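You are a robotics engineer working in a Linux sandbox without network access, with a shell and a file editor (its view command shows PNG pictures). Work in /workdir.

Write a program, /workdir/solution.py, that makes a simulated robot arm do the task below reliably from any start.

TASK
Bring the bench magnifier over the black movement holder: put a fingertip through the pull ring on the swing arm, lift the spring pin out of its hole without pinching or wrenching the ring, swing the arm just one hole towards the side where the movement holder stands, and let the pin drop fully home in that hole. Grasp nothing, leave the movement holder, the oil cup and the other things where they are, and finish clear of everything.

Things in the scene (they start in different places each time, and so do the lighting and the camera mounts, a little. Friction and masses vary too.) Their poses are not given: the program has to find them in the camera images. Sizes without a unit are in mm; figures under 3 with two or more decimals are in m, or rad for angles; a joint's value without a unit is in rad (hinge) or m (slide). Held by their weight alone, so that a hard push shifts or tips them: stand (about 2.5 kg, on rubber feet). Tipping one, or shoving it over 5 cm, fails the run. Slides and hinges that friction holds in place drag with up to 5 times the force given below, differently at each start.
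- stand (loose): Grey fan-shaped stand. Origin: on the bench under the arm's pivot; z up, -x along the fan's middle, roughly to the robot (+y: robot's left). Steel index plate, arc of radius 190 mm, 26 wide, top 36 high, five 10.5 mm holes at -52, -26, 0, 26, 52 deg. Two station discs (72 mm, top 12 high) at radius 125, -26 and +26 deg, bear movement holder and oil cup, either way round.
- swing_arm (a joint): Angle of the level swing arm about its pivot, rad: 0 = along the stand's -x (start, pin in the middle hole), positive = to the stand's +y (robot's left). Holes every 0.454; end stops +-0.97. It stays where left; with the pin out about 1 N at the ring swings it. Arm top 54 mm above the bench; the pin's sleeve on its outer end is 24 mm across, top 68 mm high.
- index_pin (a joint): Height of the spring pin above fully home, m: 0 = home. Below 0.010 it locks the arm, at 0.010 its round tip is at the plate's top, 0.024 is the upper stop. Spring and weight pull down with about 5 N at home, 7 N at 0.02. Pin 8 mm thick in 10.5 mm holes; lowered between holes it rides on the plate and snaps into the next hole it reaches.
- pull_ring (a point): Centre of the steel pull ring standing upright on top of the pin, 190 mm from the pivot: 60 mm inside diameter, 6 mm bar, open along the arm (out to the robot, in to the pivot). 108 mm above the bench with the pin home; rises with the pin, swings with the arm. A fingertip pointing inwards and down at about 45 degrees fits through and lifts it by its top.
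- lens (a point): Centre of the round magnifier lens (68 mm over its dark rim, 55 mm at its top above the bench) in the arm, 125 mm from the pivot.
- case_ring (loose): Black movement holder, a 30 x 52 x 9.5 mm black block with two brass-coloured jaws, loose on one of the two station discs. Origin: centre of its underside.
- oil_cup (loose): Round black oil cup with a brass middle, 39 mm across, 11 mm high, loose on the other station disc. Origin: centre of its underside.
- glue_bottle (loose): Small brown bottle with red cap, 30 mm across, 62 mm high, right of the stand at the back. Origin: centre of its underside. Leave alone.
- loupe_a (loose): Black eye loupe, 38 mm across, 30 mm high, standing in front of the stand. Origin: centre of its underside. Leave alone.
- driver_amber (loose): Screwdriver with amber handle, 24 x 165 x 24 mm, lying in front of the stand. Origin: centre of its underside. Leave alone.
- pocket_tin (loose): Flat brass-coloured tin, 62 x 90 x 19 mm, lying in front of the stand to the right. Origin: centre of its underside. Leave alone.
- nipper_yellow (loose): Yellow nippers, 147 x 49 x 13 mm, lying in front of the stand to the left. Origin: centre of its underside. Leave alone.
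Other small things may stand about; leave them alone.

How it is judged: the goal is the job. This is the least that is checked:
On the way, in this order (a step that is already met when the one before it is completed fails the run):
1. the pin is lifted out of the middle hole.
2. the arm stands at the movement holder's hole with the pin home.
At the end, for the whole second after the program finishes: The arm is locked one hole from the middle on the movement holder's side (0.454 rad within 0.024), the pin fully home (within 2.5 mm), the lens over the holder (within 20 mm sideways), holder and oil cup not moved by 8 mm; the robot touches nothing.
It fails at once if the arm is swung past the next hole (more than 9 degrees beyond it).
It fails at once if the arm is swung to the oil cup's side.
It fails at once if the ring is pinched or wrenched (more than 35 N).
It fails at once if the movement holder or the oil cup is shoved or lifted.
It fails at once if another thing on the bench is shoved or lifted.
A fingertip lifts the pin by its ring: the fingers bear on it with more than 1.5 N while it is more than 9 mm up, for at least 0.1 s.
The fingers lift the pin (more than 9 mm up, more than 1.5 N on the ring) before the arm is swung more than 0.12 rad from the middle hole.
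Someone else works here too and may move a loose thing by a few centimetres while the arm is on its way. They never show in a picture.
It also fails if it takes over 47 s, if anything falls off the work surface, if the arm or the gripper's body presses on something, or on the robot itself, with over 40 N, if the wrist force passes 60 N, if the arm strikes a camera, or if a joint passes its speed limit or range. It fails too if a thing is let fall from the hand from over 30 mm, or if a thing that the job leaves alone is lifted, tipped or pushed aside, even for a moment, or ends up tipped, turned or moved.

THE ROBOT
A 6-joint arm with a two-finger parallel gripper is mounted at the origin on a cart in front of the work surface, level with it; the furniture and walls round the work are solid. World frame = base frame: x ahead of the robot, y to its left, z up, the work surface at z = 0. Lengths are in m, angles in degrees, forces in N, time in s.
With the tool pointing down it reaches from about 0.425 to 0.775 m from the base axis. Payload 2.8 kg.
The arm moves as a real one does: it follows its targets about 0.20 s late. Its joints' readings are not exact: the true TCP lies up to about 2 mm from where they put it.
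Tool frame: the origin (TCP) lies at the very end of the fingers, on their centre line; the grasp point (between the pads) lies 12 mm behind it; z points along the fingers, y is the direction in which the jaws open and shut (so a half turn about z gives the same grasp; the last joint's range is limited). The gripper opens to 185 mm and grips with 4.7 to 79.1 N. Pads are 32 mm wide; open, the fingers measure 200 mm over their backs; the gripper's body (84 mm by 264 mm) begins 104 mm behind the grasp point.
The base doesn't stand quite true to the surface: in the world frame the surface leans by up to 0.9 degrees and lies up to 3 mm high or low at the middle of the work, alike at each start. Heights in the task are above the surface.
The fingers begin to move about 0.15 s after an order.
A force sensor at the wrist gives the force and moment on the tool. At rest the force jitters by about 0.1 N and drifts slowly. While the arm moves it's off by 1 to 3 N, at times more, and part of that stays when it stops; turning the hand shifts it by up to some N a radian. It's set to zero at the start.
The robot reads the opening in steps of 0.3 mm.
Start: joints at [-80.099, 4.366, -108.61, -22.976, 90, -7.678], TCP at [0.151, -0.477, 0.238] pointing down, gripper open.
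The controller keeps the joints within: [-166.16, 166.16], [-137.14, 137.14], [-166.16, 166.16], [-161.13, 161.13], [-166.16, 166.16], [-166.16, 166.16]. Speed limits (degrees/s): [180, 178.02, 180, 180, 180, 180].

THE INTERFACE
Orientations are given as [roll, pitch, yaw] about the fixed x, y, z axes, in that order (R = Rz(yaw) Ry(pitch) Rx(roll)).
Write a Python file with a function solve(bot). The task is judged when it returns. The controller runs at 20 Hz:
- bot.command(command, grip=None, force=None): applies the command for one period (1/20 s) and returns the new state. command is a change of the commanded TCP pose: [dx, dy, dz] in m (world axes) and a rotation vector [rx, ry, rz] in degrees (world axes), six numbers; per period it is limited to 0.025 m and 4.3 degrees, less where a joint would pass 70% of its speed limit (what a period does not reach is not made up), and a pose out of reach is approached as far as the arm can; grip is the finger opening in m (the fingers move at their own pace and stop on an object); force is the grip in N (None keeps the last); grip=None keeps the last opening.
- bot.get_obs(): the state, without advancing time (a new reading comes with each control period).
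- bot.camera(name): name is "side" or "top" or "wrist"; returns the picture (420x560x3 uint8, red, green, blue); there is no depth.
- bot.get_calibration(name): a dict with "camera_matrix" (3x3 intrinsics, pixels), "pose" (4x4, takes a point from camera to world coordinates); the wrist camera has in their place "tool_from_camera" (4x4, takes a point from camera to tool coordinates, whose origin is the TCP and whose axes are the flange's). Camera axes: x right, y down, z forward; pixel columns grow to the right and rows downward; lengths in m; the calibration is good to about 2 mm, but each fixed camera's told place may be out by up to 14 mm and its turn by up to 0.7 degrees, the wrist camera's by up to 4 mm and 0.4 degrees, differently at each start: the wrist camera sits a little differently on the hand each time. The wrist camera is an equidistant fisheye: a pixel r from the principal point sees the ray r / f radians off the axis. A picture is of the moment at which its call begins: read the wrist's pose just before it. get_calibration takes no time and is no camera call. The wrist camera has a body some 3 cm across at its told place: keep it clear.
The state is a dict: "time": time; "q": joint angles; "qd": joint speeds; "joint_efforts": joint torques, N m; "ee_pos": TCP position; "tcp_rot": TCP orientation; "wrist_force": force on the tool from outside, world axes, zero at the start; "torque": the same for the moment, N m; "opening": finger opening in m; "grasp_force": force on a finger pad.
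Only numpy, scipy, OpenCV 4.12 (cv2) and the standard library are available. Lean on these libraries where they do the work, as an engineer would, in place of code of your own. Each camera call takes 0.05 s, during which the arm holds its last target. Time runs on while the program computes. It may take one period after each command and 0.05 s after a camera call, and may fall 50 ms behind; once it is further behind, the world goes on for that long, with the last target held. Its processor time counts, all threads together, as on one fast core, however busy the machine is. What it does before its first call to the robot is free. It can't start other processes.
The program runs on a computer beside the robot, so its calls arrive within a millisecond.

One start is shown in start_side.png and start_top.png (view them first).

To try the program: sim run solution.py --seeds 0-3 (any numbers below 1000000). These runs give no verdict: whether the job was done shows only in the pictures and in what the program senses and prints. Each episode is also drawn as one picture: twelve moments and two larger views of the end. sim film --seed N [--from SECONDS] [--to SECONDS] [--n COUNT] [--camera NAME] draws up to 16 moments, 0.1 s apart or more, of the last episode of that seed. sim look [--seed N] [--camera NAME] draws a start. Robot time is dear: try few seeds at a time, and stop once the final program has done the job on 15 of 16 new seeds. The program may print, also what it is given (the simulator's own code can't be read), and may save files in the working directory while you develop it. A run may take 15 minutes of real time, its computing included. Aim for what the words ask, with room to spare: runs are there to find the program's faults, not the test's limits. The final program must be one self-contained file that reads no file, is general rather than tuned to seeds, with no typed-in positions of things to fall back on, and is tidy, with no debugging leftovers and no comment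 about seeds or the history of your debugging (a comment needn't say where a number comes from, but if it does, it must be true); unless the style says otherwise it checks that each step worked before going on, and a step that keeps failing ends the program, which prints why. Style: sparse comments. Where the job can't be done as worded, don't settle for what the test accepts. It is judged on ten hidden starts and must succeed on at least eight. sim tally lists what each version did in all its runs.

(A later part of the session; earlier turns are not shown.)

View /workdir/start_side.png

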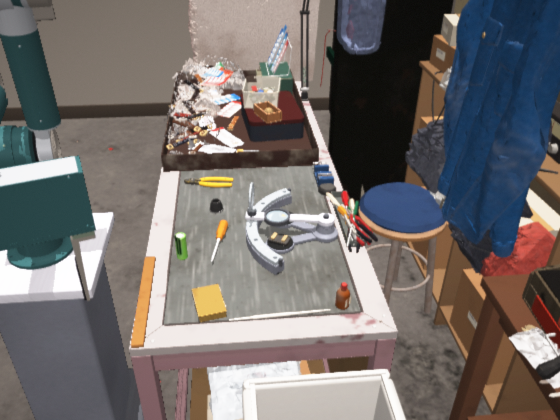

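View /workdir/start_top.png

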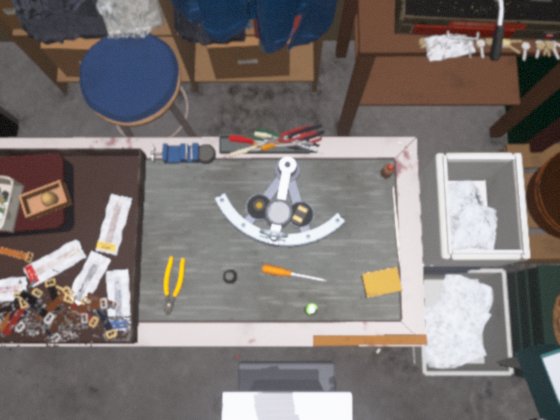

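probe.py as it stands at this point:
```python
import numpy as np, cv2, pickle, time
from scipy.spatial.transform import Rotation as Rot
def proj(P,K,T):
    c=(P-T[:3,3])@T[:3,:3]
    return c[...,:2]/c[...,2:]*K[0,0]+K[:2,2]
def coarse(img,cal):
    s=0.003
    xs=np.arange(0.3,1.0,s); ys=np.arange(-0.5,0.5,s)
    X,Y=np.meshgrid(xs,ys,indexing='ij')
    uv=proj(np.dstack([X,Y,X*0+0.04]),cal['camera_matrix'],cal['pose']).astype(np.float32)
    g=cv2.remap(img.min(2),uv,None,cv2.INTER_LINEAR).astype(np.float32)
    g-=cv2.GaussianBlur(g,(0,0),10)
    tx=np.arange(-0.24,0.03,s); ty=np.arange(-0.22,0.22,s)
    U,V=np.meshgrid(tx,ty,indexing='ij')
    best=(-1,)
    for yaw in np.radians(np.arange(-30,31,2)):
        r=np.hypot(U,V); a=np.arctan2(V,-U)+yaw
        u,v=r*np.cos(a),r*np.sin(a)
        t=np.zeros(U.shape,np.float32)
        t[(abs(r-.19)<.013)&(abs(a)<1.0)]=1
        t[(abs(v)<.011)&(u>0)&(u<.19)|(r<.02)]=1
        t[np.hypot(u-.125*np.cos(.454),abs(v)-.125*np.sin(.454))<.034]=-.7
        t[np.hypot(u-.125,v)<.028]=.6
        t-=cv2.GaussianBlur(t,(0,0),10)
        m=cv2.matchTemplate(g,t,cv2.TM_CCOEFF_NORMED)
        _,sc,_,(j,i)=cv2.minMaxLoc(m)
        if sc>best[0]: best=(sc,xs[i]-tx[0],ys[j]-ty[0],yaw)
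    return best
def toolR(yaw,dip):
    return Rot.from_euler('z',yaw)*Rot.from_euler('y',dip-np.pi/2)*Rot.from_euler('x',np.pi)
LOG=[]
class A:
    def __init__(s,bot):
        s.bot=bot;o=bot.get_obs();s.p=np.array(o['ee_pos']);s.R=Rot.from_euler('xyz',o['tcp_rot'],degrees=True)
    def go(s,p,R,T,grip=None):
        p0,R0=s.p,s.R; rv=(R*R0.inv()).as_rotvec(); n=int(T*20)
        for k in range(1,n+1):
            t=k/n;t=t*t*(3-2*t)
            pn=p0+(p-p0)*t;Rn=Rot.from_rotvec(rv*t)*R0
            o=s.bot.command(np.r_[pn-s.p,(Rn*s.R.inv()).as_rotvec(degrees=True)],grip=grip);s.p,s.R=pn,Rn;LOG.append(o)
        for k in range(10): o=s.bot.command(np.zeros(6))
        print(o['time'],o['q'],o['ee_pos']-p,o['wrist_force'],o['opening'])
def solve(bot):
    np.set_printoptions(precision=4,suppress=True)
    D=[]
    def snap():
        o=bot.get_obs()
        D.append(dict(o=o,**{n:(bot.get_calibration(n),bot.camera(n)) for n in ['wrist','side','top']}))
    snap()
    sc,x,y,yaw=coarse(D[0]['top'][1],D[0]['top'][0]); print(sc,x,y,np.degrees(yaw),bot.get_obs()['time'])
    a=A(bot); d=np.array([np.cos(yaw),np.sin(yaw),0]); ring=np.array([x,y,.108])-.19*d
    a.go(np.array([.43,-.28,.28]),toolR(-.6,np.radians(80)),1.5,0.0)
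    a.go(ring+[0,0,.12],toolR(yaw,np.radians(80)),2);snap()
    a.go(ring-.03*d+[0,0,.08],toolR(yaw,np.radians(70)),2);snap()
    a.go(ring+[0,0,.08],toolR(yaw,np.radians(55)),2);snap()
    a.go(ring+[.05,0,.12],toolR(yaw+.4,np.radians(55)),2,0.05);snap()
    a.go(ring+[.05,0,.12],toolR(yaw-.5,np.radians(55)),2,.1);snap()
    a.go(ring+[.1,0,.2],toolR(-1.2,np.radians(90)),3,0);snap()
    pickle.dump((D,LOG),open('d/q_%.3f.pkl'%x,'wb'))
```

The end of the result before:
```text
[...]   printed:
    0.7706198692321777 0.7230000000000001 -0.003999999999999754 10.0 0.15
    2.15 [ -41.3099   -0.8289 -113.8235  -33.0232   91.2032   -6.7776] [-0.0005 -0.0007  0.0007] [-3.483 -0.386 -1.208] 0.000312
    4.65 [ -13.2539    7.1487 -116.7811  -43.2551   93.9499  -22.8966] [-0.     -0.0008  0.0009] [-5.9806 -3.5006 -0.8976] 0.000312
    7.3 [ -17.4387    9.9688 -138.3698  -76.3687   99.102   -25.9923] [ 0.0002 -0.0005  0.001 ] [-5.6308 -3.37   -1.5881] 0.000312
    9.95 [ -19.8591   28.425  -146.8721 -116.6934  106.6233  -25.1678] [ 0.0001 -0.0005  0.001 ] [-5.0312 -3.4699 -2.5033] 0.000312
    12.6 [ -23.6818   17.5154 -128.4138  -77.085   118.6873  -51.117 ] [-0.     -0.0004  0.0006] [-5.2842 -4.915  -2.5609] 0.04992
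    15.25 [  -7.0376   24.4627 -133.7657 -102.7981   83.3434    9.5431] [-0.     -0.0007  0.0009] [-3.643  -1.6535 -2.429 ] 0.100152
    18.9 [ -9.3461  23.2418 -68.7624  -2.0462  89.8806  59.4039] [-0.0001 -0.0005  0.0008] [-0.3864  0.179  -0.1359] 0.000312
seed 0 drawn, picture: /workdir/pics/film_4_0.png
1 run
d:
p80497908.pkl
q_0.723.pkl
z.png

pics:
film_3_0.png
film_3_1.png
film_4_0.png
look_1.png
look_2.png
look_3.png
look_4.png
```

```bash
cd /workdir; cat > kin.py <<'E'
import numpy as np,pickle,cv2
from scipy.spatial.transform import Rotation as Rot
from scipy.optimize import least_squares
np.set_printoptions(precision=4,suppress=True,linewidth=150)
D,LOG=pickle.load(open('d/q_0.723.pkl','rb'))
def fk(q,p):
    d1,a2,a3,d4,d5,d6=p[:6]
    q=np.radians(q)
    R1=Rot.from_euler('z',q[0]).as_matrix()
    t2=q[1];t3=q[1]-q[2];t4=t3+q[3]
    v=lambda t:np.array([np.sin(t),0,np.cos(t)])
    el=np.array([0,0,d1])+a2*v(t2); w=el+a3*v(t3)+[0,d4,0]; w2=w+d5*v(t4)
    z=np.sin(q[4])*v(t4+np.pi/2)+np.cos(q[4])*np.array([0,p[6],0])
    return R1@(w2+d6*z),R1@z
if __name__=='__main__':
  for sg in (1,-1):
    f=lambda p:np.concatenate([fk(o['q'],[*p,sg])[0]-o['ee_pos'] for o in LOG[::3]])
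    r=least_squares(f,[.2,.4,.4,.07,.1,.3]);print(r.x,np.std(r.fun))
    print(fk(LOG[230]['q'],[*r.x,sg])[1],Rot.from_euler('xyz',LOG[230]['tcp_rot'],degrees=True).as_matrix()[:,2])
  I=[d['wrist'][1] for d in D[1:]]
  cv2.imwrite('d/z.png',np.vstack([np.hstack(I[:3]),np.hstack(I[3:])])[...,::-1])
E
python3 kin.py
```

View /workdir/d/z.png

View /workdir/pics/film_4_0.png

```text
[-0.4733  0.6311  0.1929  0.0829  0.3365 -0.1409] 0.02870866499976887
[ 0.5733  0.0465 -0.818 ] [ 0.5449 -0.1841 -0.818 ]
[0.2636 0.3639 0.2775 0.0668 0.2123 0.2797] 5.888383976365948e-11
[ 0.5449 -0.1841 -0.818 ] [ 0.5449 -0.1841 -0.818 ]
```

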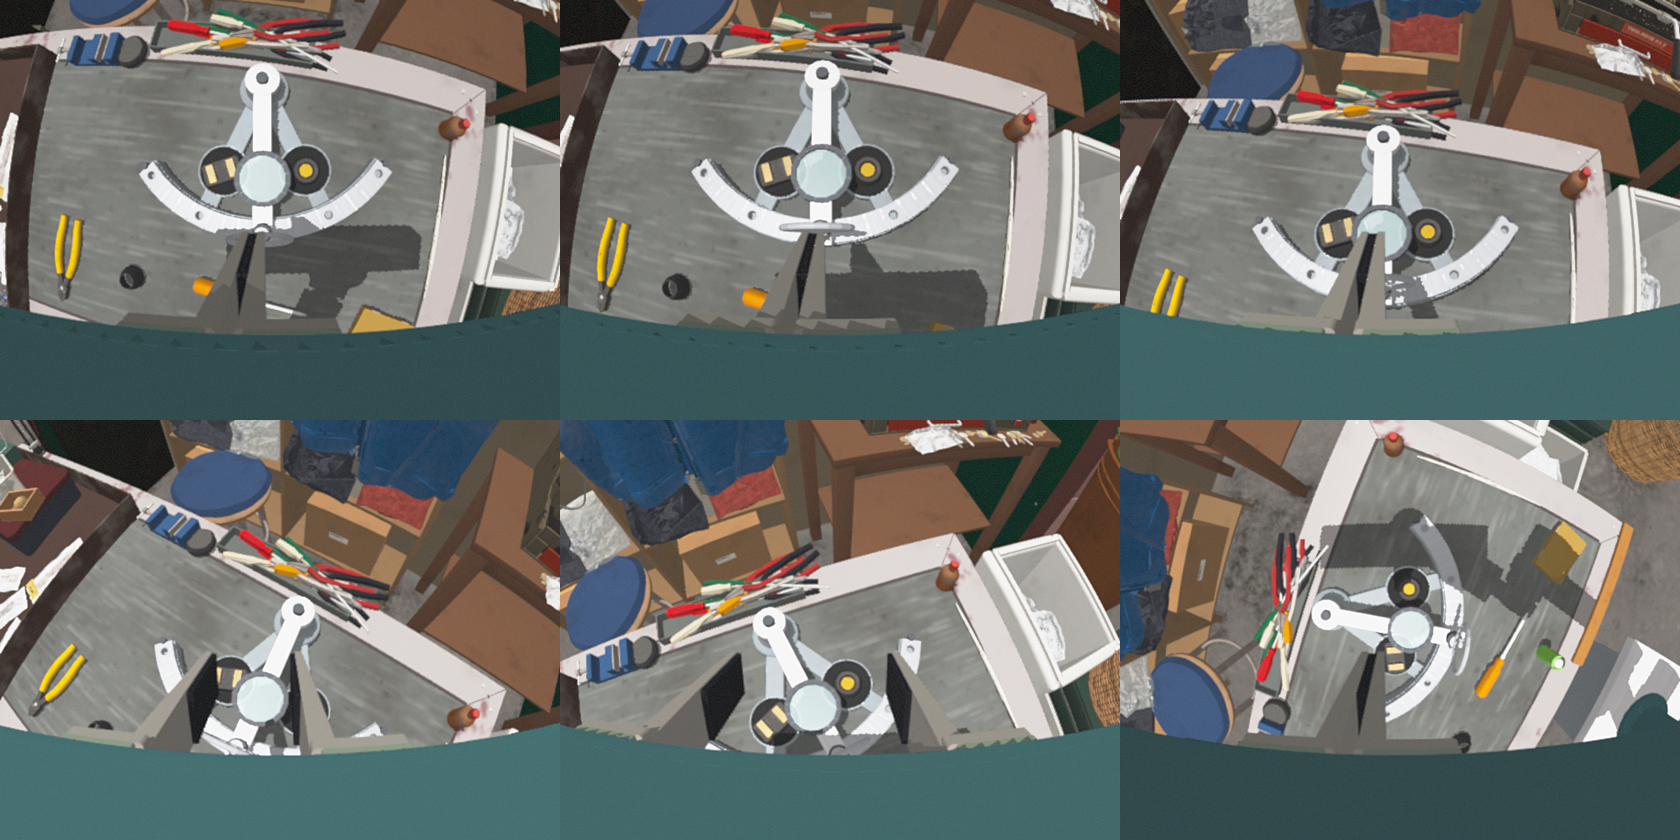

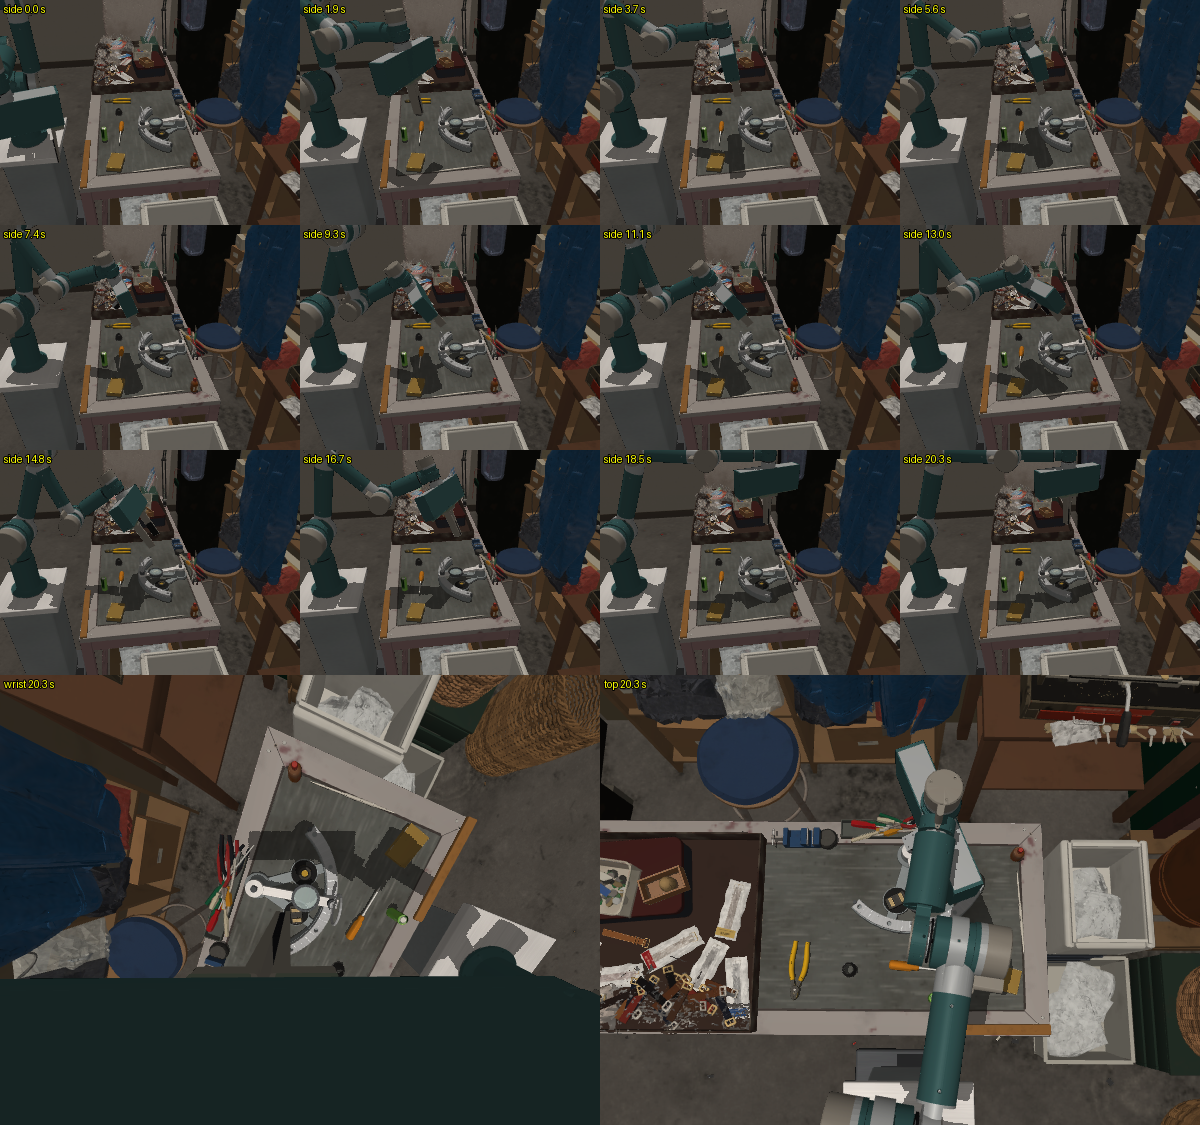

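```bash
cd /workdir; cat > ik.py <<'E'
from kin import *
P=[0.2636,0.3639,0.2775,0.0668,0.2123,0.2797,-1]
def ik(p,yaw,dip):
    z=np.array([np.cos(yaw)*np.cos(dip),np.sin(yaw)*np.cos(dip),-np.sin(dip)])
    def f(q):
        a,b=fk(q,P);return np.r_[a-p,(b-z)*.3]
    r=least_squares(f,[-15,25,-140,-100,100]);return r.x
def clear(q):
    q=np.radians(q);v=lambda t:np.array([np.sin(t),np.cos(t)])
    el=P[1]*v(q[1]);w=el+P[2]*v(q[1]-q[2]);w2=w+P[4]*v(q[1]-q[2]+q[3])
    n=v(q[1]+np.pi/2)
    return np.round([w@n,w2@n,w[0],w[1]+P[0]],3)
if __name__=='__main__':
  r=np.radians
  for x,y in((.723,-.004),(.717,.08)):
    yaw=r(10);d=np.array([np.cos(yaw),np.sin(yaw),0]);ring=np.array([x,y,.108])-.19*d
    for tt in (1.55,1.7,2):
      t=tt/2;t=t*t*(3-2*t)
      q=ik(ring+[0,0,.12]+t*(-.06*d-[0,0,.06]),yaw,r(70-25*t));print('coll',tt,q,clear(q))
  for x in (.70,.72,.76):
   for dip in (45,50,55,60):
    for nm,off in (('pre',-.025),('in',.02)):
      z=np.array([np.cos(r(dip)),0,-np.sin(r(dip))])
      q=ik(np.array([x-.19,0,.108])+off*z,0,r(dip));print(x,dip,nm,q,clear(q))
E
python3 ik.py; sim film --seed 1 --from 5.8 --to 6.5 --n 4 --camera side
```

```text
coll 1.55 [ -27.0108   50.7095 -162.1975 -158.4064  113.6417] [0.085 0.099 0.131 0.261]
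coll 1.7 [ -28.2081   58.6355 -163.6602 -168.9883  115.1896] [0.078 0.058 0.124 0.248]
coll 2 [ -29.3158   65.844  -164.6196 -178.1914  116.6166] [0.074 0.024 0.118 0.236]
coll 1.55 [ -12.0052   58.2041 -163.7395 -171.5742  104.4544] [0.078 0.049 0.124 0.249]
coll 1.7 [ -12.7975   66.6509 -164.7922 -182.605   105.4637] [0.073 0.008 0.117 0.235]
coll 2 [ -13.5387   73.8956 -165.271  -191.6809  106.4033] [ 0.071 -0.024  0.111  0.222]
0.7 45 pre [ -13.1082   77.1663 -155.29   -186.7001   99.2281] [0.116 0.005 0.135 0.175]
0.7 45 in [ -11.8107   76.4127 -145.6688 -176.4686   98.3216] [0.157 0.048 0.168 0.143]
0.7 50 pre [ -12.2772   66.6528 -156.9325 -172.9339   97.856 ] [0.109 0.05  0.143 0.207]
0.7 50 in [ -11.228    69.1115 -147.9918 -166.559    97.19  ] [0.147 0.079 0.173 0.172]
0.7 55 pre [ -11.494    54.331  -156.4895 -155.277    96.5629] [0.111 0.115 0.153 0.237]
0.7 55 in [ -10.6623   60.7587 -148.9707 -154.2619   96.0919] [0.143 0.123 0.18  0.2  ]
0.7 60 pre [ -10.7646   42.0805 -154.0688 -135.7108   95.3585] [0.121 0.188 0.167 0.267]
0.7 60 in [ -10.1206   51.9087 -148.4929 -140.014    95.0405] [0.145 0.176 0.19  0.228]
0.72 45 pre [ -12.2613   71.82   -151.4491 -177.608    98.6367] [0.133 0.039 0.156 0.175]
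0.72 45 in [ -11.1198   73.0183 -142.1175 -169.593    97.838 ] [0.17  0.072 0.188 0.143]
0.72 50 pre [ -11.532    61.9028 -152.705  -164.0335   97.3831] [0.127 0.086 0.163 0.207]
0.72 50 in [ -10.6021   65.9482 -144.1629 -159.6261   96.792 ] [0.162 0.106 0.193 0.172]
0.72 55 pre [ -10.8388   51.0146 -152.09   -147.6216   96.1919] [0.13  0.146 0.174 0.237]
0.72 55 in [ -10.0966   58.173  -144.9186 -147.6726   95.771 ] [0.159 0.149 0.2   0.2  ]
0.72 60 pre [ -10.1883   40.5679 -149.7173 -129.8924   95.074 ] [0.14  0.212 0.187 0.267]
0.72 60 in [  -9.6098   50.2028 -144.3133 -134.1668   94.788 ] [0.162 0.199 0.21  0.228]
0.76 45 pre [ -10.8601   64.8094 -143.7269 -163.0187   97.6561] [0.164 0.094 0.197 0.175]
0.76 45 in [  -9.9561   68.3442 -134.7668 -157.6763   97.0222] [0.197 0.114 0.229 0.143]
0.76 50 pre [ -10.2848   56.2401 -144.4664 -150.2502   96.59  ] [0.161 0.14  0.204 0.206]
0.76 50 in [  -9.5396   61.8829 -136.3931 -147.8836   96.1152] [0.191 0.149 0.234 0.172]
0.76 55 pre [  -9.7306   47.5363 -143.6079 -135.7551   95.5632] [0.165 0.194 0.215 0.237]
0.76 55 in [  -9.1288   55.1664 -136.8167 -136.6407   95.2211] [0.19  0.191 0.241 0.2  ]
0.76 60 pre [  -9.2036   39.5403 -141.2528 -120.4727   94.5869] [0.174 0.249 0.228 0.267]
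0.76 60 in [  -8.7293   48.5923 -136.0109 -124.315    94.352 ] [0.193 0.236 0.251 0.228]
picture: /workdir/pics/part_0_1.png
```

```bash
cd /workdir; cat > t.py <<'E'
from ik import *
r=np.radians
for x in (.68,.70,.72,.78):
  for dip in (40,45):
    z=np.array([np.cos(r(dip)),0,-np.sin(r(dip))]);u=np.array([np.sin(r(dip)),0,np.cos(r(dip))])
    for nm,off in (('far',-.05),('pre',-.025),('in',.02)):
      q=ik(np.array([x-.19,0,.108])+off*z+.095*u,0,r(dip));print(x,dip,nm,q,clear(q))
a=cv2.resize(D[2]['wrist'][1][50:290,120:410],None,fx=5,fy=5,interpolation=cv2.INTER_CUBIC)
cv2.imwrite('d/z.png',a[...,::-1])
E
python3 t.py; for s in $(seq 4 19); do sim look --seed $s --camera top; done >/dev/null; ls pics;python3 -c "
import cv2,numpy as np,glob
F=sorted(glob.glob('pics/look_*'),key=lambda f:int(f[10:-4]))[4:]
I=[cv2.imread(f)[120:350,120:430] for f in F]
cv2.imwrite('d/z2.png',np.vstack([np.hstack(I[k:k+4]) for k in range(0,16,4)]))"
```

View /workdir/d/z.png

View /workdir/d/z2.png

```text
0.68 40 far [ -12.9315   56.447  -156.4823 -172.203    99.871 ] [0.111 0.053 0.152 0.232]
0.68 40 pre [ -12.1396   57.7702 -151.4699 -168.6008   99.2704] [0.133 0.07  0.172 0.216]
0.68 40 in [ -10.9357   60.7971 -142.5215 -162.8008   98.356 ] [0.169 0.095 0.208 0.186]
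0.68 45 far [ -11.8966   44.7504 -154.36   -153.4883   98.3817] [0.12  0.123 0.165 0.26 ]
0.68 45 pre [ -11.2729   48.4708 -150.2071 -153.1199   97.9452] [0.138 0.127 0.184 0.242]
0.68 45 in [ -10.3016   54.3285 -142.3059 -151.1689   97.2646] [0.17  0.137 0.216 0.21 ]
0.7 40 far [ -12.1067   52.8766 -152.0593 -164.3001   99.2455] [0.13  0.085 0.173 0.232]
0.7 40 pre [ -11.4105   55.047  -147.2626 -161.7454   98.7169] [0.15  0.097 0.193 0.215]
0.7 40 in [ -10.3412   59.0539 -138.5214 -157.1126   97.904 ] [0.184 0.116 0.228 0.186]
0.7 45 far [ -11.1958   42.899  -149.9622 -147.3109   97.8913] [0.139 0.149 0.186 0.26 ]
0.7 45 pre [ -10.6421   46.8595 -145.9337 -147.2962   97.5033] [0.155 0.15  0.204 0.242]
0.7 45 in [  -9.7728   53.1421 -138.1945 -145.9179   96.8936] [0.185 0.156 0.237 0.21 ]
0.72 40 far [ -11.3815   50.5407 -147.7664 -157.7459   98.6949] [0.148 0.111 0.194 0.231]
0.72 40 pre [ -10.7646   53.2113 -143.1036 -155.8133   98.226 ] [0.167 0.12  0.213 0.215]
0.72 40 in [  -9.8084   57.8706 -134.4932 -151.9479   97.4984] [0.198 0.134 0.249 0.186]
0.72 45 far [ -10.5734   41.8706 -145.6715 -142.0515   97.4552] [0.156 0.17  0.206 0.259]
0.72 45 pre [ -10.0785   45.927  -141.7139 -142.1954   97.1081] [0.172 0.17  0.225 0.242]
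0.72 45 in [  -9.2958   52.4472 -134.0699 -141.1384   96.5587] [0.199 0.173 0.257 0.21 ]
0.78 40 far [  -9.65     47.7724 -135.1613 -142.5312   97.3778] [0.196 0.168 0.255 0.231]
0.78 40 pre [  -9.2035   51.0727 -130.6452 -141.352    97.0377] [0.211 0.171 0.275 0.215]
0.78 40 in [  -8.4964   56.7237 -122.1237 -138.5358   96.4987] [0.235 0.175 0.31  0.186]
0.78 45 far [  -9.0636   41.668  -133.005  -129.313    96.3955] [0.203 0.217 0.268 0.259]
0.78 45 pre [  -8.698    45.7038 -129.0865 -129.4588   96.1386] [0.215 0.214 0.286 0.241]
0.78 45 in [  -8.1095   52.4493 -121.4632 -128.6247   95.7247] [0.237 0.21  0.318 0.209]
film_3_0.png
film_3_1.png
film_4_0.png
look_1.png
look_10.png
look_11.png
look_12.png
look_13.png
look_14.png
look_15.png
look_16.png
look_17.png
look_18.png
look_19.png
look_2.png
look_20.png
look_3.png
look_4.png
look_5.png
look_6.png
look_7.png
look_8.png
look_9.png
part_0_1.png
```

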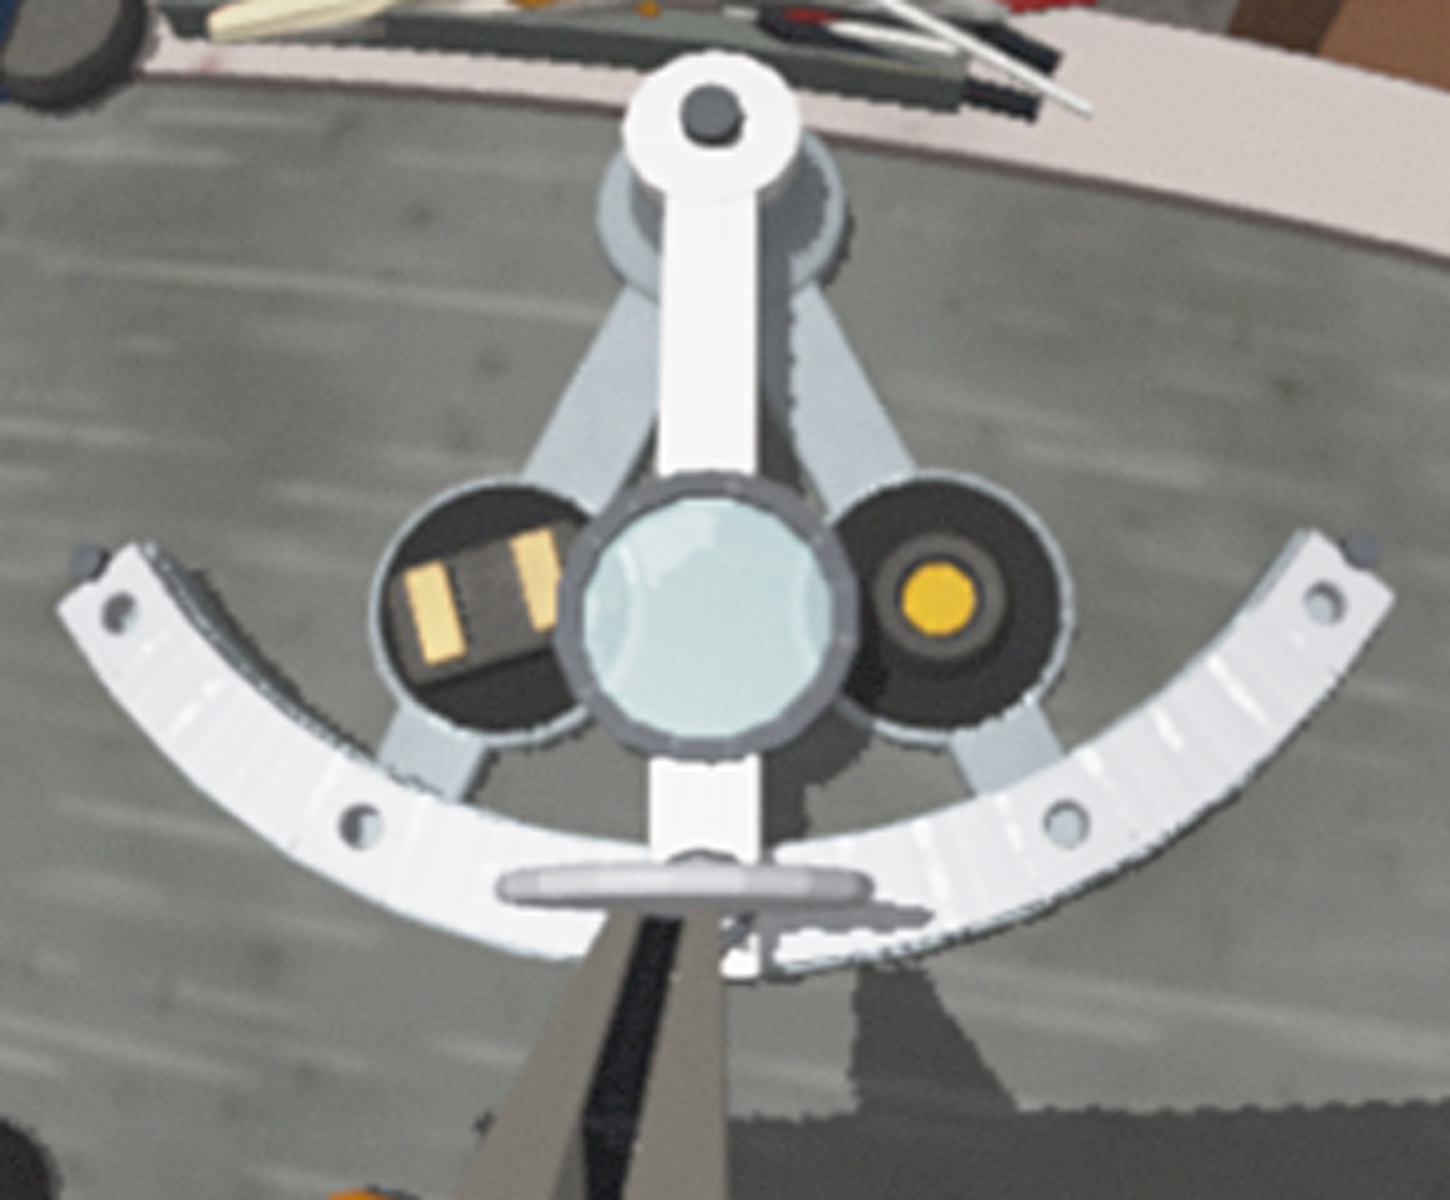

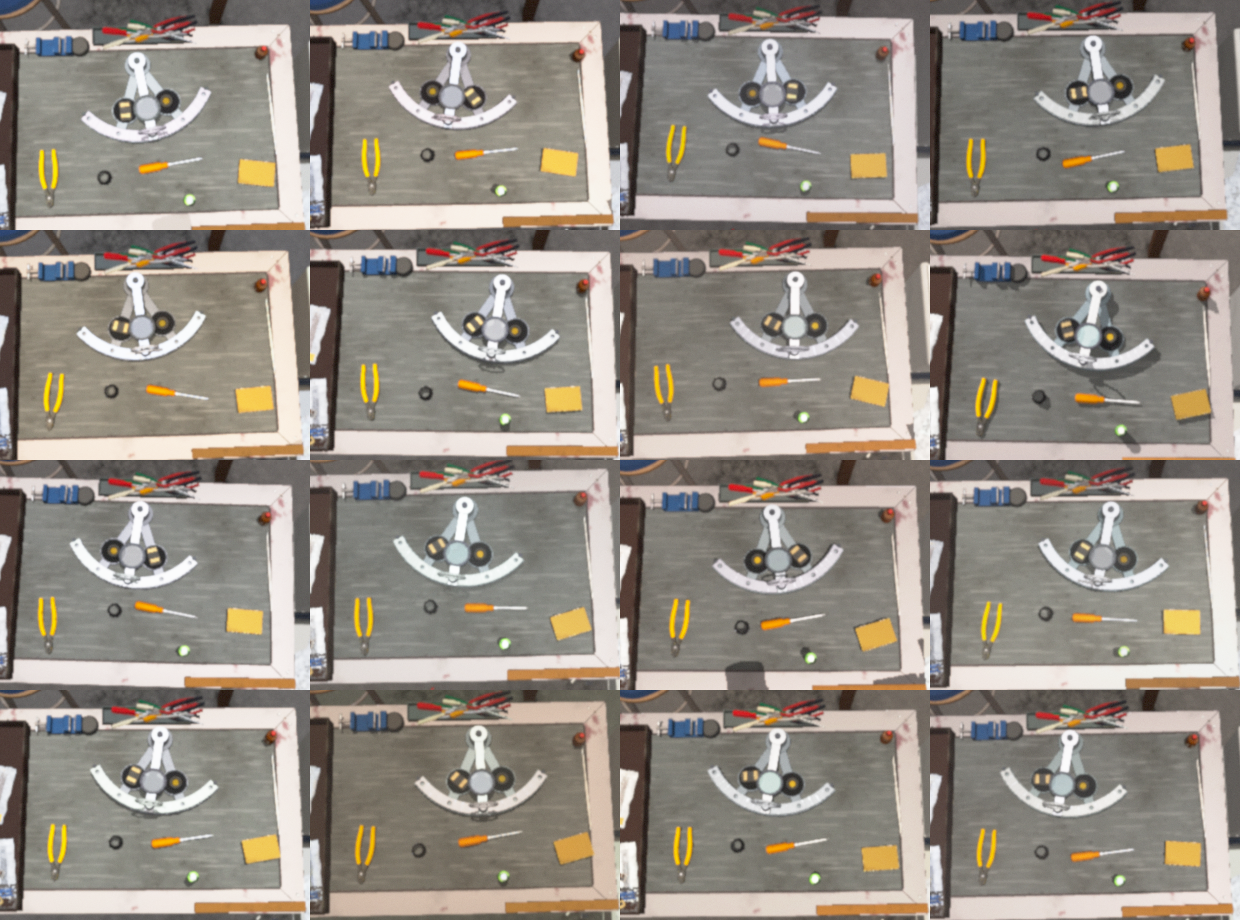

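```bash
cd /workdir; python3 - <<'E'
s=open('probe.py').read()
s=s.replace("*Rot.from_euler('x',np.pi)","*Rot.from_euler('z',-np.pi/2)*Rot.from_euler('x',np.pi)")
i=s.index("    a.go(np.array([.43")
s=s[:i]+"""    def tip(p,yw,dip,T):
        R=toolR(yw,np.radians(dip)); a.go(p-R.apply([0,.096,0]),R,T); snap()
    a.go(np.array([.47,-.28,.30]),toolR(-.2,np.radians(80)),1.5)
    l=np.array([-d[1],d[0],0])
    tip(ring-.03*d+.06*l+[0,0,.08],yaw,65,2)
    tip(ring-.03*d+[0,0,.08],yaw,55,1)
    tip(ring-.04*d+[0,0,.04],yaw,45,1.5)
    for sg in (1,-1):
        tip(ring-.02*d+[0,0,.07],yaw,45,1.5)
        y2=yaw+sg*.454;d2=np.array([np.cos(y2),np.sin(y2),0])
        tip(np.array([x,y,.17])-.19*d2,y2,45,2)
    pickle.dump((D,LOG),open('d/r_%.3f.pkl'%x,'wb'))
"""
open('probe.py','w').write(s)
E
sim run probe.py --seeds 11; python3 -c "
import pickle,glob,cv2,numpy as np
D,L=pickle.load(open(glob.glob('d/r_*')[0],'rb'))
I=[d['wrist'][1] for d in D[1:]];I.pop(5)
cv2.imwrite('d/z.png',np.vstack([np.hstack(I[:3]),np.hstack(I[3:])])[...,::-1])"; ls pics/film*
```

View /workdir/d/z.png

```text
seed 11: ran (19.5 s)
  peaks (forces smoothed over 0.04 s; joint_speed as a share of its limit): {'wrist_N': 1.18, 'joint_speed': 0.38}
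  printed:
    0.7891879677772522 0.6900000000000002 0.0020000000000002516 -10.0 0.15
    2.15 [ -40.3316    3.5027 -103.8979  -26.2096   94.7229   61.5308] [-0.0006 -0.0007  0.001 ] [-1.128   0.2476 -0.066 ] 0.184704
    4.65 [   4.7008   15.2746 -126.7738  -76.2944   83.7271  103.4179] [-0.0001 -0.001   0.001 ] [-1.9685  0.3782 -0.5444] 0.184704
    6.3 [  -1.7654   18.0609 -139.9472 -102.7485   85.1691   96.7536] [ 0.0003 -0.0002  0.0012] [-2.3566  0.555  -0.9229] 0.184704
    8.45 [  -0.4172   41.1776 -150.3609 -146.1381   83.1443   96.7906] [ 0.0001 -0.0006  0.0011] [-2.7859  0.3768 -1.3119] 0.184704
    10.6 [  -0.9336   31.8956 -145.8347 -132.3208   83.4946   96.4447] [ 0.     -0.0005  0.0006] [-2.5997  0.56   -1.2836] 0.184704
    13.25 [ -22.4901   29.5746 -142.2281 -119.8808  116.0235   60.6538] [ 0.     -0.0003  0.0007] [-2.2964 -0.3459 -1.3204] 0.184704
    15.4 [  -0.9768   31.8945 -145.7916 -132.3498   83.522    96.4181] [ 0.0003 -0.0008  0.001 ] [-2.5959  0.4939 -1.2833] 0.184704
    18.05 [  15.5944   29.4197 -127.8013  -98.9424   56.2698  131.8091] [-0.     -0.0006  0.0007] [-2.7976  1.8963 -1.2044] 0.184704
seed 11 drawn, picture: /workdir/pics/film_5_11.png
1 run
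pics/film_3_0.png
pics/film_3_1.png
pics/film_4_0.png
pics/film_5_11.png
```

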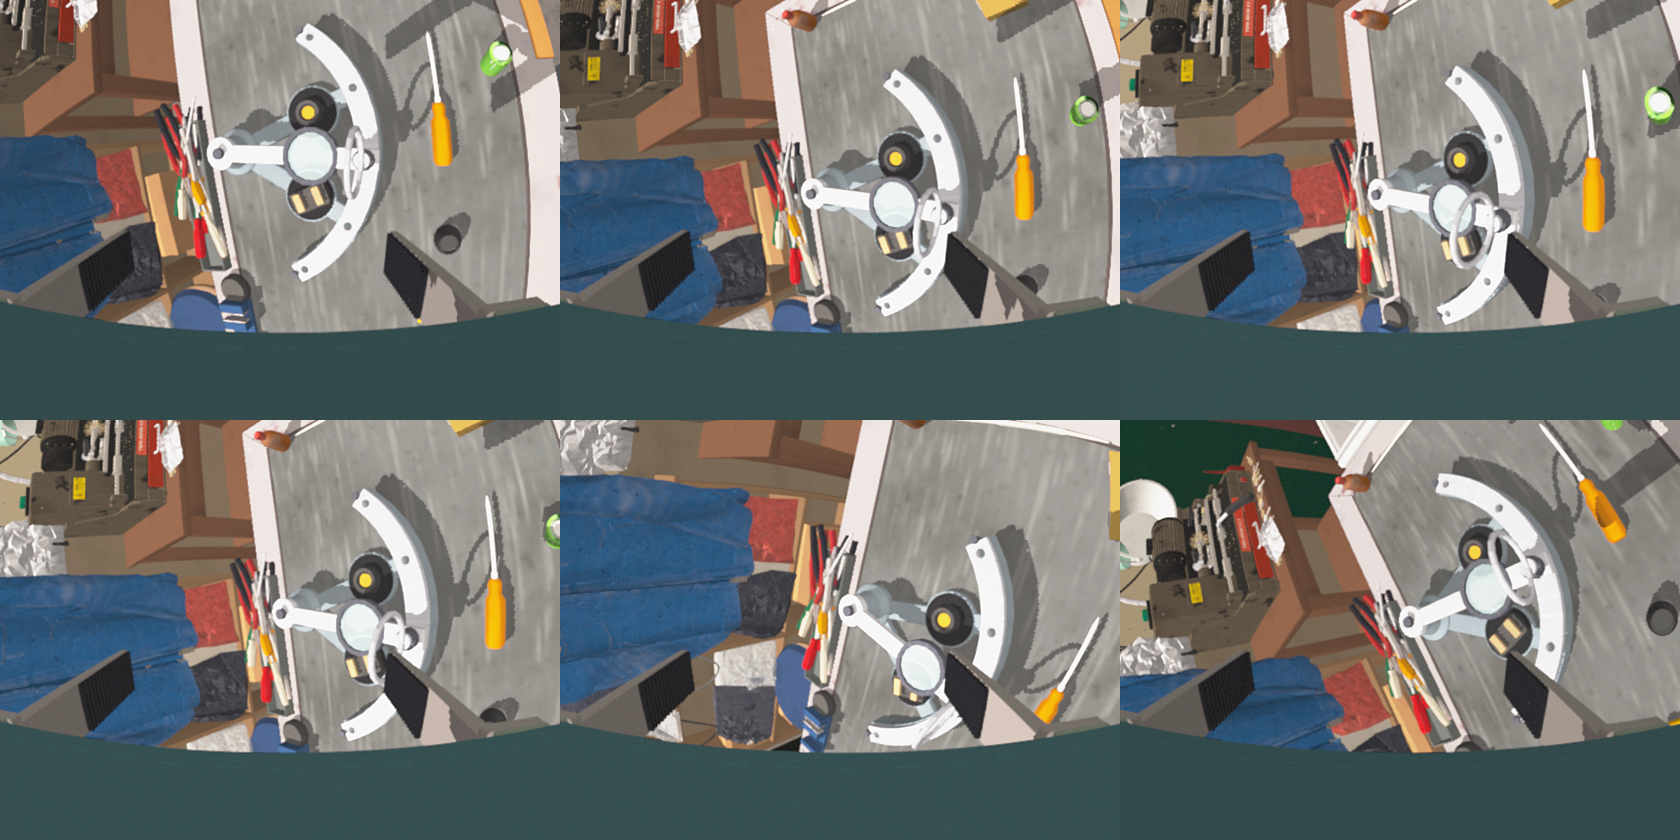

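```bash
cd /workdir; cat > cal.py <<'E'
import numpy as np,pickle,cv2,glob
from scipy.spatial.transform import Rotation as Rot
from scipy.optimize import least_squares
np.set_printoptions(precision=4,suppress=True,linewidth=150)
def cam(d):
    c,img=d['wrist'];o=d['o'];T=np.eye(4);T[:3,:3]=Rot.from_euler('xyz',o['tcp_rot'],degrees=True).as_matrix();T[:3,3]=o['ee_pos']
    return img,c['camera_matrix'],T@c['tool_from_camera']
def proj(P,K,T):
    c=(P-T[:3,3])@T[:3,:3];r=np.hypot(c[...,0],c[...,1])
    return c[...,:2]*(np.arctan2(r,c[...,2])/r)[...,None]*K[0,0]+K[:2,2]
def rect(v,pose,z,s=.0004):
    x,y,yaw=pose
    U,V=np.meshgrid(np.arange(.04,-.22,-s),np.arange(.2,-.2,-s),indexing='ij')
    P=Rot.from_euler('z',yaw).apply(np.c_[U.ravel(),V.ravel(),U.ravel()*0+z]).reshape(*U.shape,3)+[x,y,0]
    return cv2.remap(v[0],proj(P,*v[1:]).astype(np.float32),None,cv2.INTER_CUBIC)
def arc(c,r,z,a,sg):
    n=np.c_[-np.cos(a),np.sin(a),0*a];return np.c_[[c[0],c[1],z]+r*n,sg*n]
pol=lambda r,a:(-r*np.cos(a),r*np.sin(a))
names='ro ri rh rd zd rhub zhub rcap zcap w zarm rl rli zl'.split()
g0=np.array([.203,.177,.00525,.033,.012,.024,.056,.008,.06,.013,.054,.034,.029,.055])
def model(g):
    ro,ri,rh,rd,zd,rhub,zhub,rcap,zcap,w,zarm,rl,rli,zl=g
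    f=lambda n:np.arange(n)*2*np.pi/n
    a=np.r_[np.linspace(-.95,-.2,25),np.linspace(.2,.95,25)]
    u=np.linspace(-.03,-.085,8)
    M=[arc((0,0),ro,.036,a,-1),arc((0,0),ri,.036,a,1)]+[arc(pol(.19,k*.454),rh,.036,f(8),1) for k in(-2,-1,1,2)]+[arc(pol(.125,k*.454),rd,zd,f(20),1) for k in (-1,1)]
    M+=[arc((0,0),rhub,zhub,np.linspace(.8,5.5,16),-1),arc((0,0),rcap,zcap,f(10),1),arc((-.125,0),rli,zl,f(24),-1),arc((-.125,0),rl,zl,f(24),1)]
    M+=[np.c_[u,u*0+sg*w,u*0+zarm,u*0,u*0-sg,u*0] for sg in(1,-1)]
    return np.vstack(M)
def world(M,s):
    R=Rot.from_euler('xyz',[s[4],s[5],s[3]]);return R.apply(M[:,:3])+s[:3],R.apply(M[:,3:])
def search(v,P,N,rad):
    gray=v[0].astype(np.float32).mean(2)
    uv=proj(P,*v[1:]);t=proj(P+1e-4*np.cross(N,[0,0,1]),*v[1:])-uv;n=np.c_[t[:,1],-t[:,0]];n/=np.linalg.norm(n,axis=1)[:,None]
    n*=np.sign(((proj(P+1e-4*N,*v[1:])-uv)*n).sum(1))[:,None]
    k=np.arange(-rad-.75,rad+.8,.25)
    pr=cv2.remap(gray,(uv[:,None]+k[:,None]*n[:,None]).astype(np.float32),None,cv2.INTER_CUBIC)
    gr=pr[:,6:]-pr[:,:-6];i=gr.argmax(1);ok=(gr.max(1)>15)&(i>0)&(i<gr.shape[1]-1)
    return uv+k[3:-3][i][:,None]*n,n,ok
if __name__=='__main__':
  out=[]
  for fn,s0,idx in (('d/q_0.723.pkl',[.723,-.004,0,.17,0,0],[1,2,3]),(glob.glob('d/r_*')[0],[.69,.002,0,-.2,0,0],[1,2,3,4,5,7])):
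    D,_=pickle.load(open(fn,'rb'));V=[cam(D[i]) for i in idx];g=g0.copy()
    S=[]
    for v in V:
      s=np.array(S[0] if S else s0)
      for rad in (25,15,10,6,4,2,2):
        M=model(g);e,n,ok=search(v,*world(M,s),rad)
        r=least_squares(lambda s:np.r_[((proj(world(M,s)[0],*v[1:])-e)*n).sum(1)[ok],s[4:]/.005,s[2]/.004*rad/4],s,loss='cauchy',f_scale=rad/4,x_scale=.01);s=r.x
      print(s,(abs(r.fun)<1).mean(),ok.mean());S.append(s)
    S=np.array(S)
    for it in range(3):
      E=[search(v,*world(model(g),s),2) for v,s in zip(V,S)]
      def f(x):
        M=model(x[:len(g)]);SS=x[len(g):].reshape(-1,6)
        return np.concatenate([((proj(world(M,s)[0],*v[1:])-e)*n).sum(1)[ok] for v,s,(e,n,ok) in zip(V,SS,E)]+[(x[:len(g)]-g0)/.003])
      r=least_squares(f,np.r_[g,S.ravel()],loss='cauchy',f_scale=.5,x_scale=.01);g=r.x[:len(g)];S=r.x[len(g):].reshape(-1,6)
    print(dict(zip(names,np.round(g*1000,1).tolist())),np.median(abs(r.fun)));print(S)
    for v,s in list(zip(V,S))[1:3]:
      im=cv2.resize(v[0],None,fx=3,fy=3,interpolation=cv2.INTER_CUBIC)
      for p in proj(world(model(g),s)[0],*v[1:]):cv2.circle(im,tuple(np.round(p*3+1).astype(int).tolist()),1,(255,0,0),-1)
      out.append(im[150:1000,400:1300])
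  cv2.imwrite('d/z.png',np.vstack([np.hstack(out[:2]),np.hstack(out[2:])])[...,::-1])
E
python3 cal.py
```

View /workdir/d/z.png

```text
[ 0.7143 -0.0024  0.0043  0.1754  0.0006  0.0001] 0.8008474576271186 0.8893129770992366
[ 0.7138 -0.0022  0.0035  0.1775 -0.      0.0012] 0.676595744680851 0.8854961832061069
[ 0.7136 -0.0021  0.0024  0.1791 -0.0004  0.0007] 0.7083333333333334 0.8129770992366412
{'ro': 203.9, 'ri': 176.6, 'rh': 5.5, 'rd': 32.7, 'zd': 11.5, 'rhub': 22.0, 'zhub': 55.4, 'rcap': 8.2, 'zcap': 60.2, 'w': 11.3, 'zarm': 54.0, 'rl': 34.3, 'rli': 27.9, 'zl': 53.6} 0.24293324821213363
[[ 0.7149 -0.002   0.0058  0.1764  0.0022 -0.0191]
 [ 0.7144 -0.0019  0.0051  0.179  -0.0004 -0.016 ]
 [ 0.7141 -0.002   0.0042  0.1803  0.001  -0.0142]]
[ 0.7068  0.0026  0.0001 -0.1912 -0.0002  0.0004] 0.7404255319148936 0.8854961832061069
[ 0.7069  0.0025  0.0001 -0.1908  0.0005  0.001 ] 0.759825327510917 0.8625954198473282
[ 0.7067  0.0021  0.0011 -0.1927  0.0005 -0.0001] 0.8148148148148148 0.8129770992366412
[ 0.7071  0.0024  0.0001 -0.1919  0.0003  0.0005] 0.7205882352941176 0.767175572519084
[ 0.705   0.002   0.0008 -0.1878 -0.0014  0.0011] 0.8303571428571429 0.8435114503816794
[ 0.7078  0.0023  0.0009 -0.1928  0.0007 -0.0002] 0.7889447236180904 0.7480916030534351
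{'ro': 204.1, 'ri': 176.3, 'rh': 4.8, 'rd': 32.9, 'zd': 11.5, 'rhub': 22.5, 'zhub': 55.8, 'rcap': 8.5, 'zcap': 59.7, 'w': 11.4, 'zarm': 54.6, 'rl': 35.1, 'rli': 27.7, 'zl': 52.7} 0.23766982540028014
[[ 0.7071  0.0032  0.0019 -0.1878  0.0048 -0.0105]
 [ 0.7069  0.0031  0.0017 -0.1871  0.0059 -0.0067]
 [ 0.7071  0.003   0.0019 -0.1874  0.0042 -0.0065]
 [ 0.7067  0.0028  0.0017 -0.1892  0.0029 -0.0039]
 [ 0.7054  0.0023  0.0015 -0.1872  0.002  -0.0061]
 [ 0.7087  0.0027  0.001  -0.1894  0.0037 -0.0062]]
```

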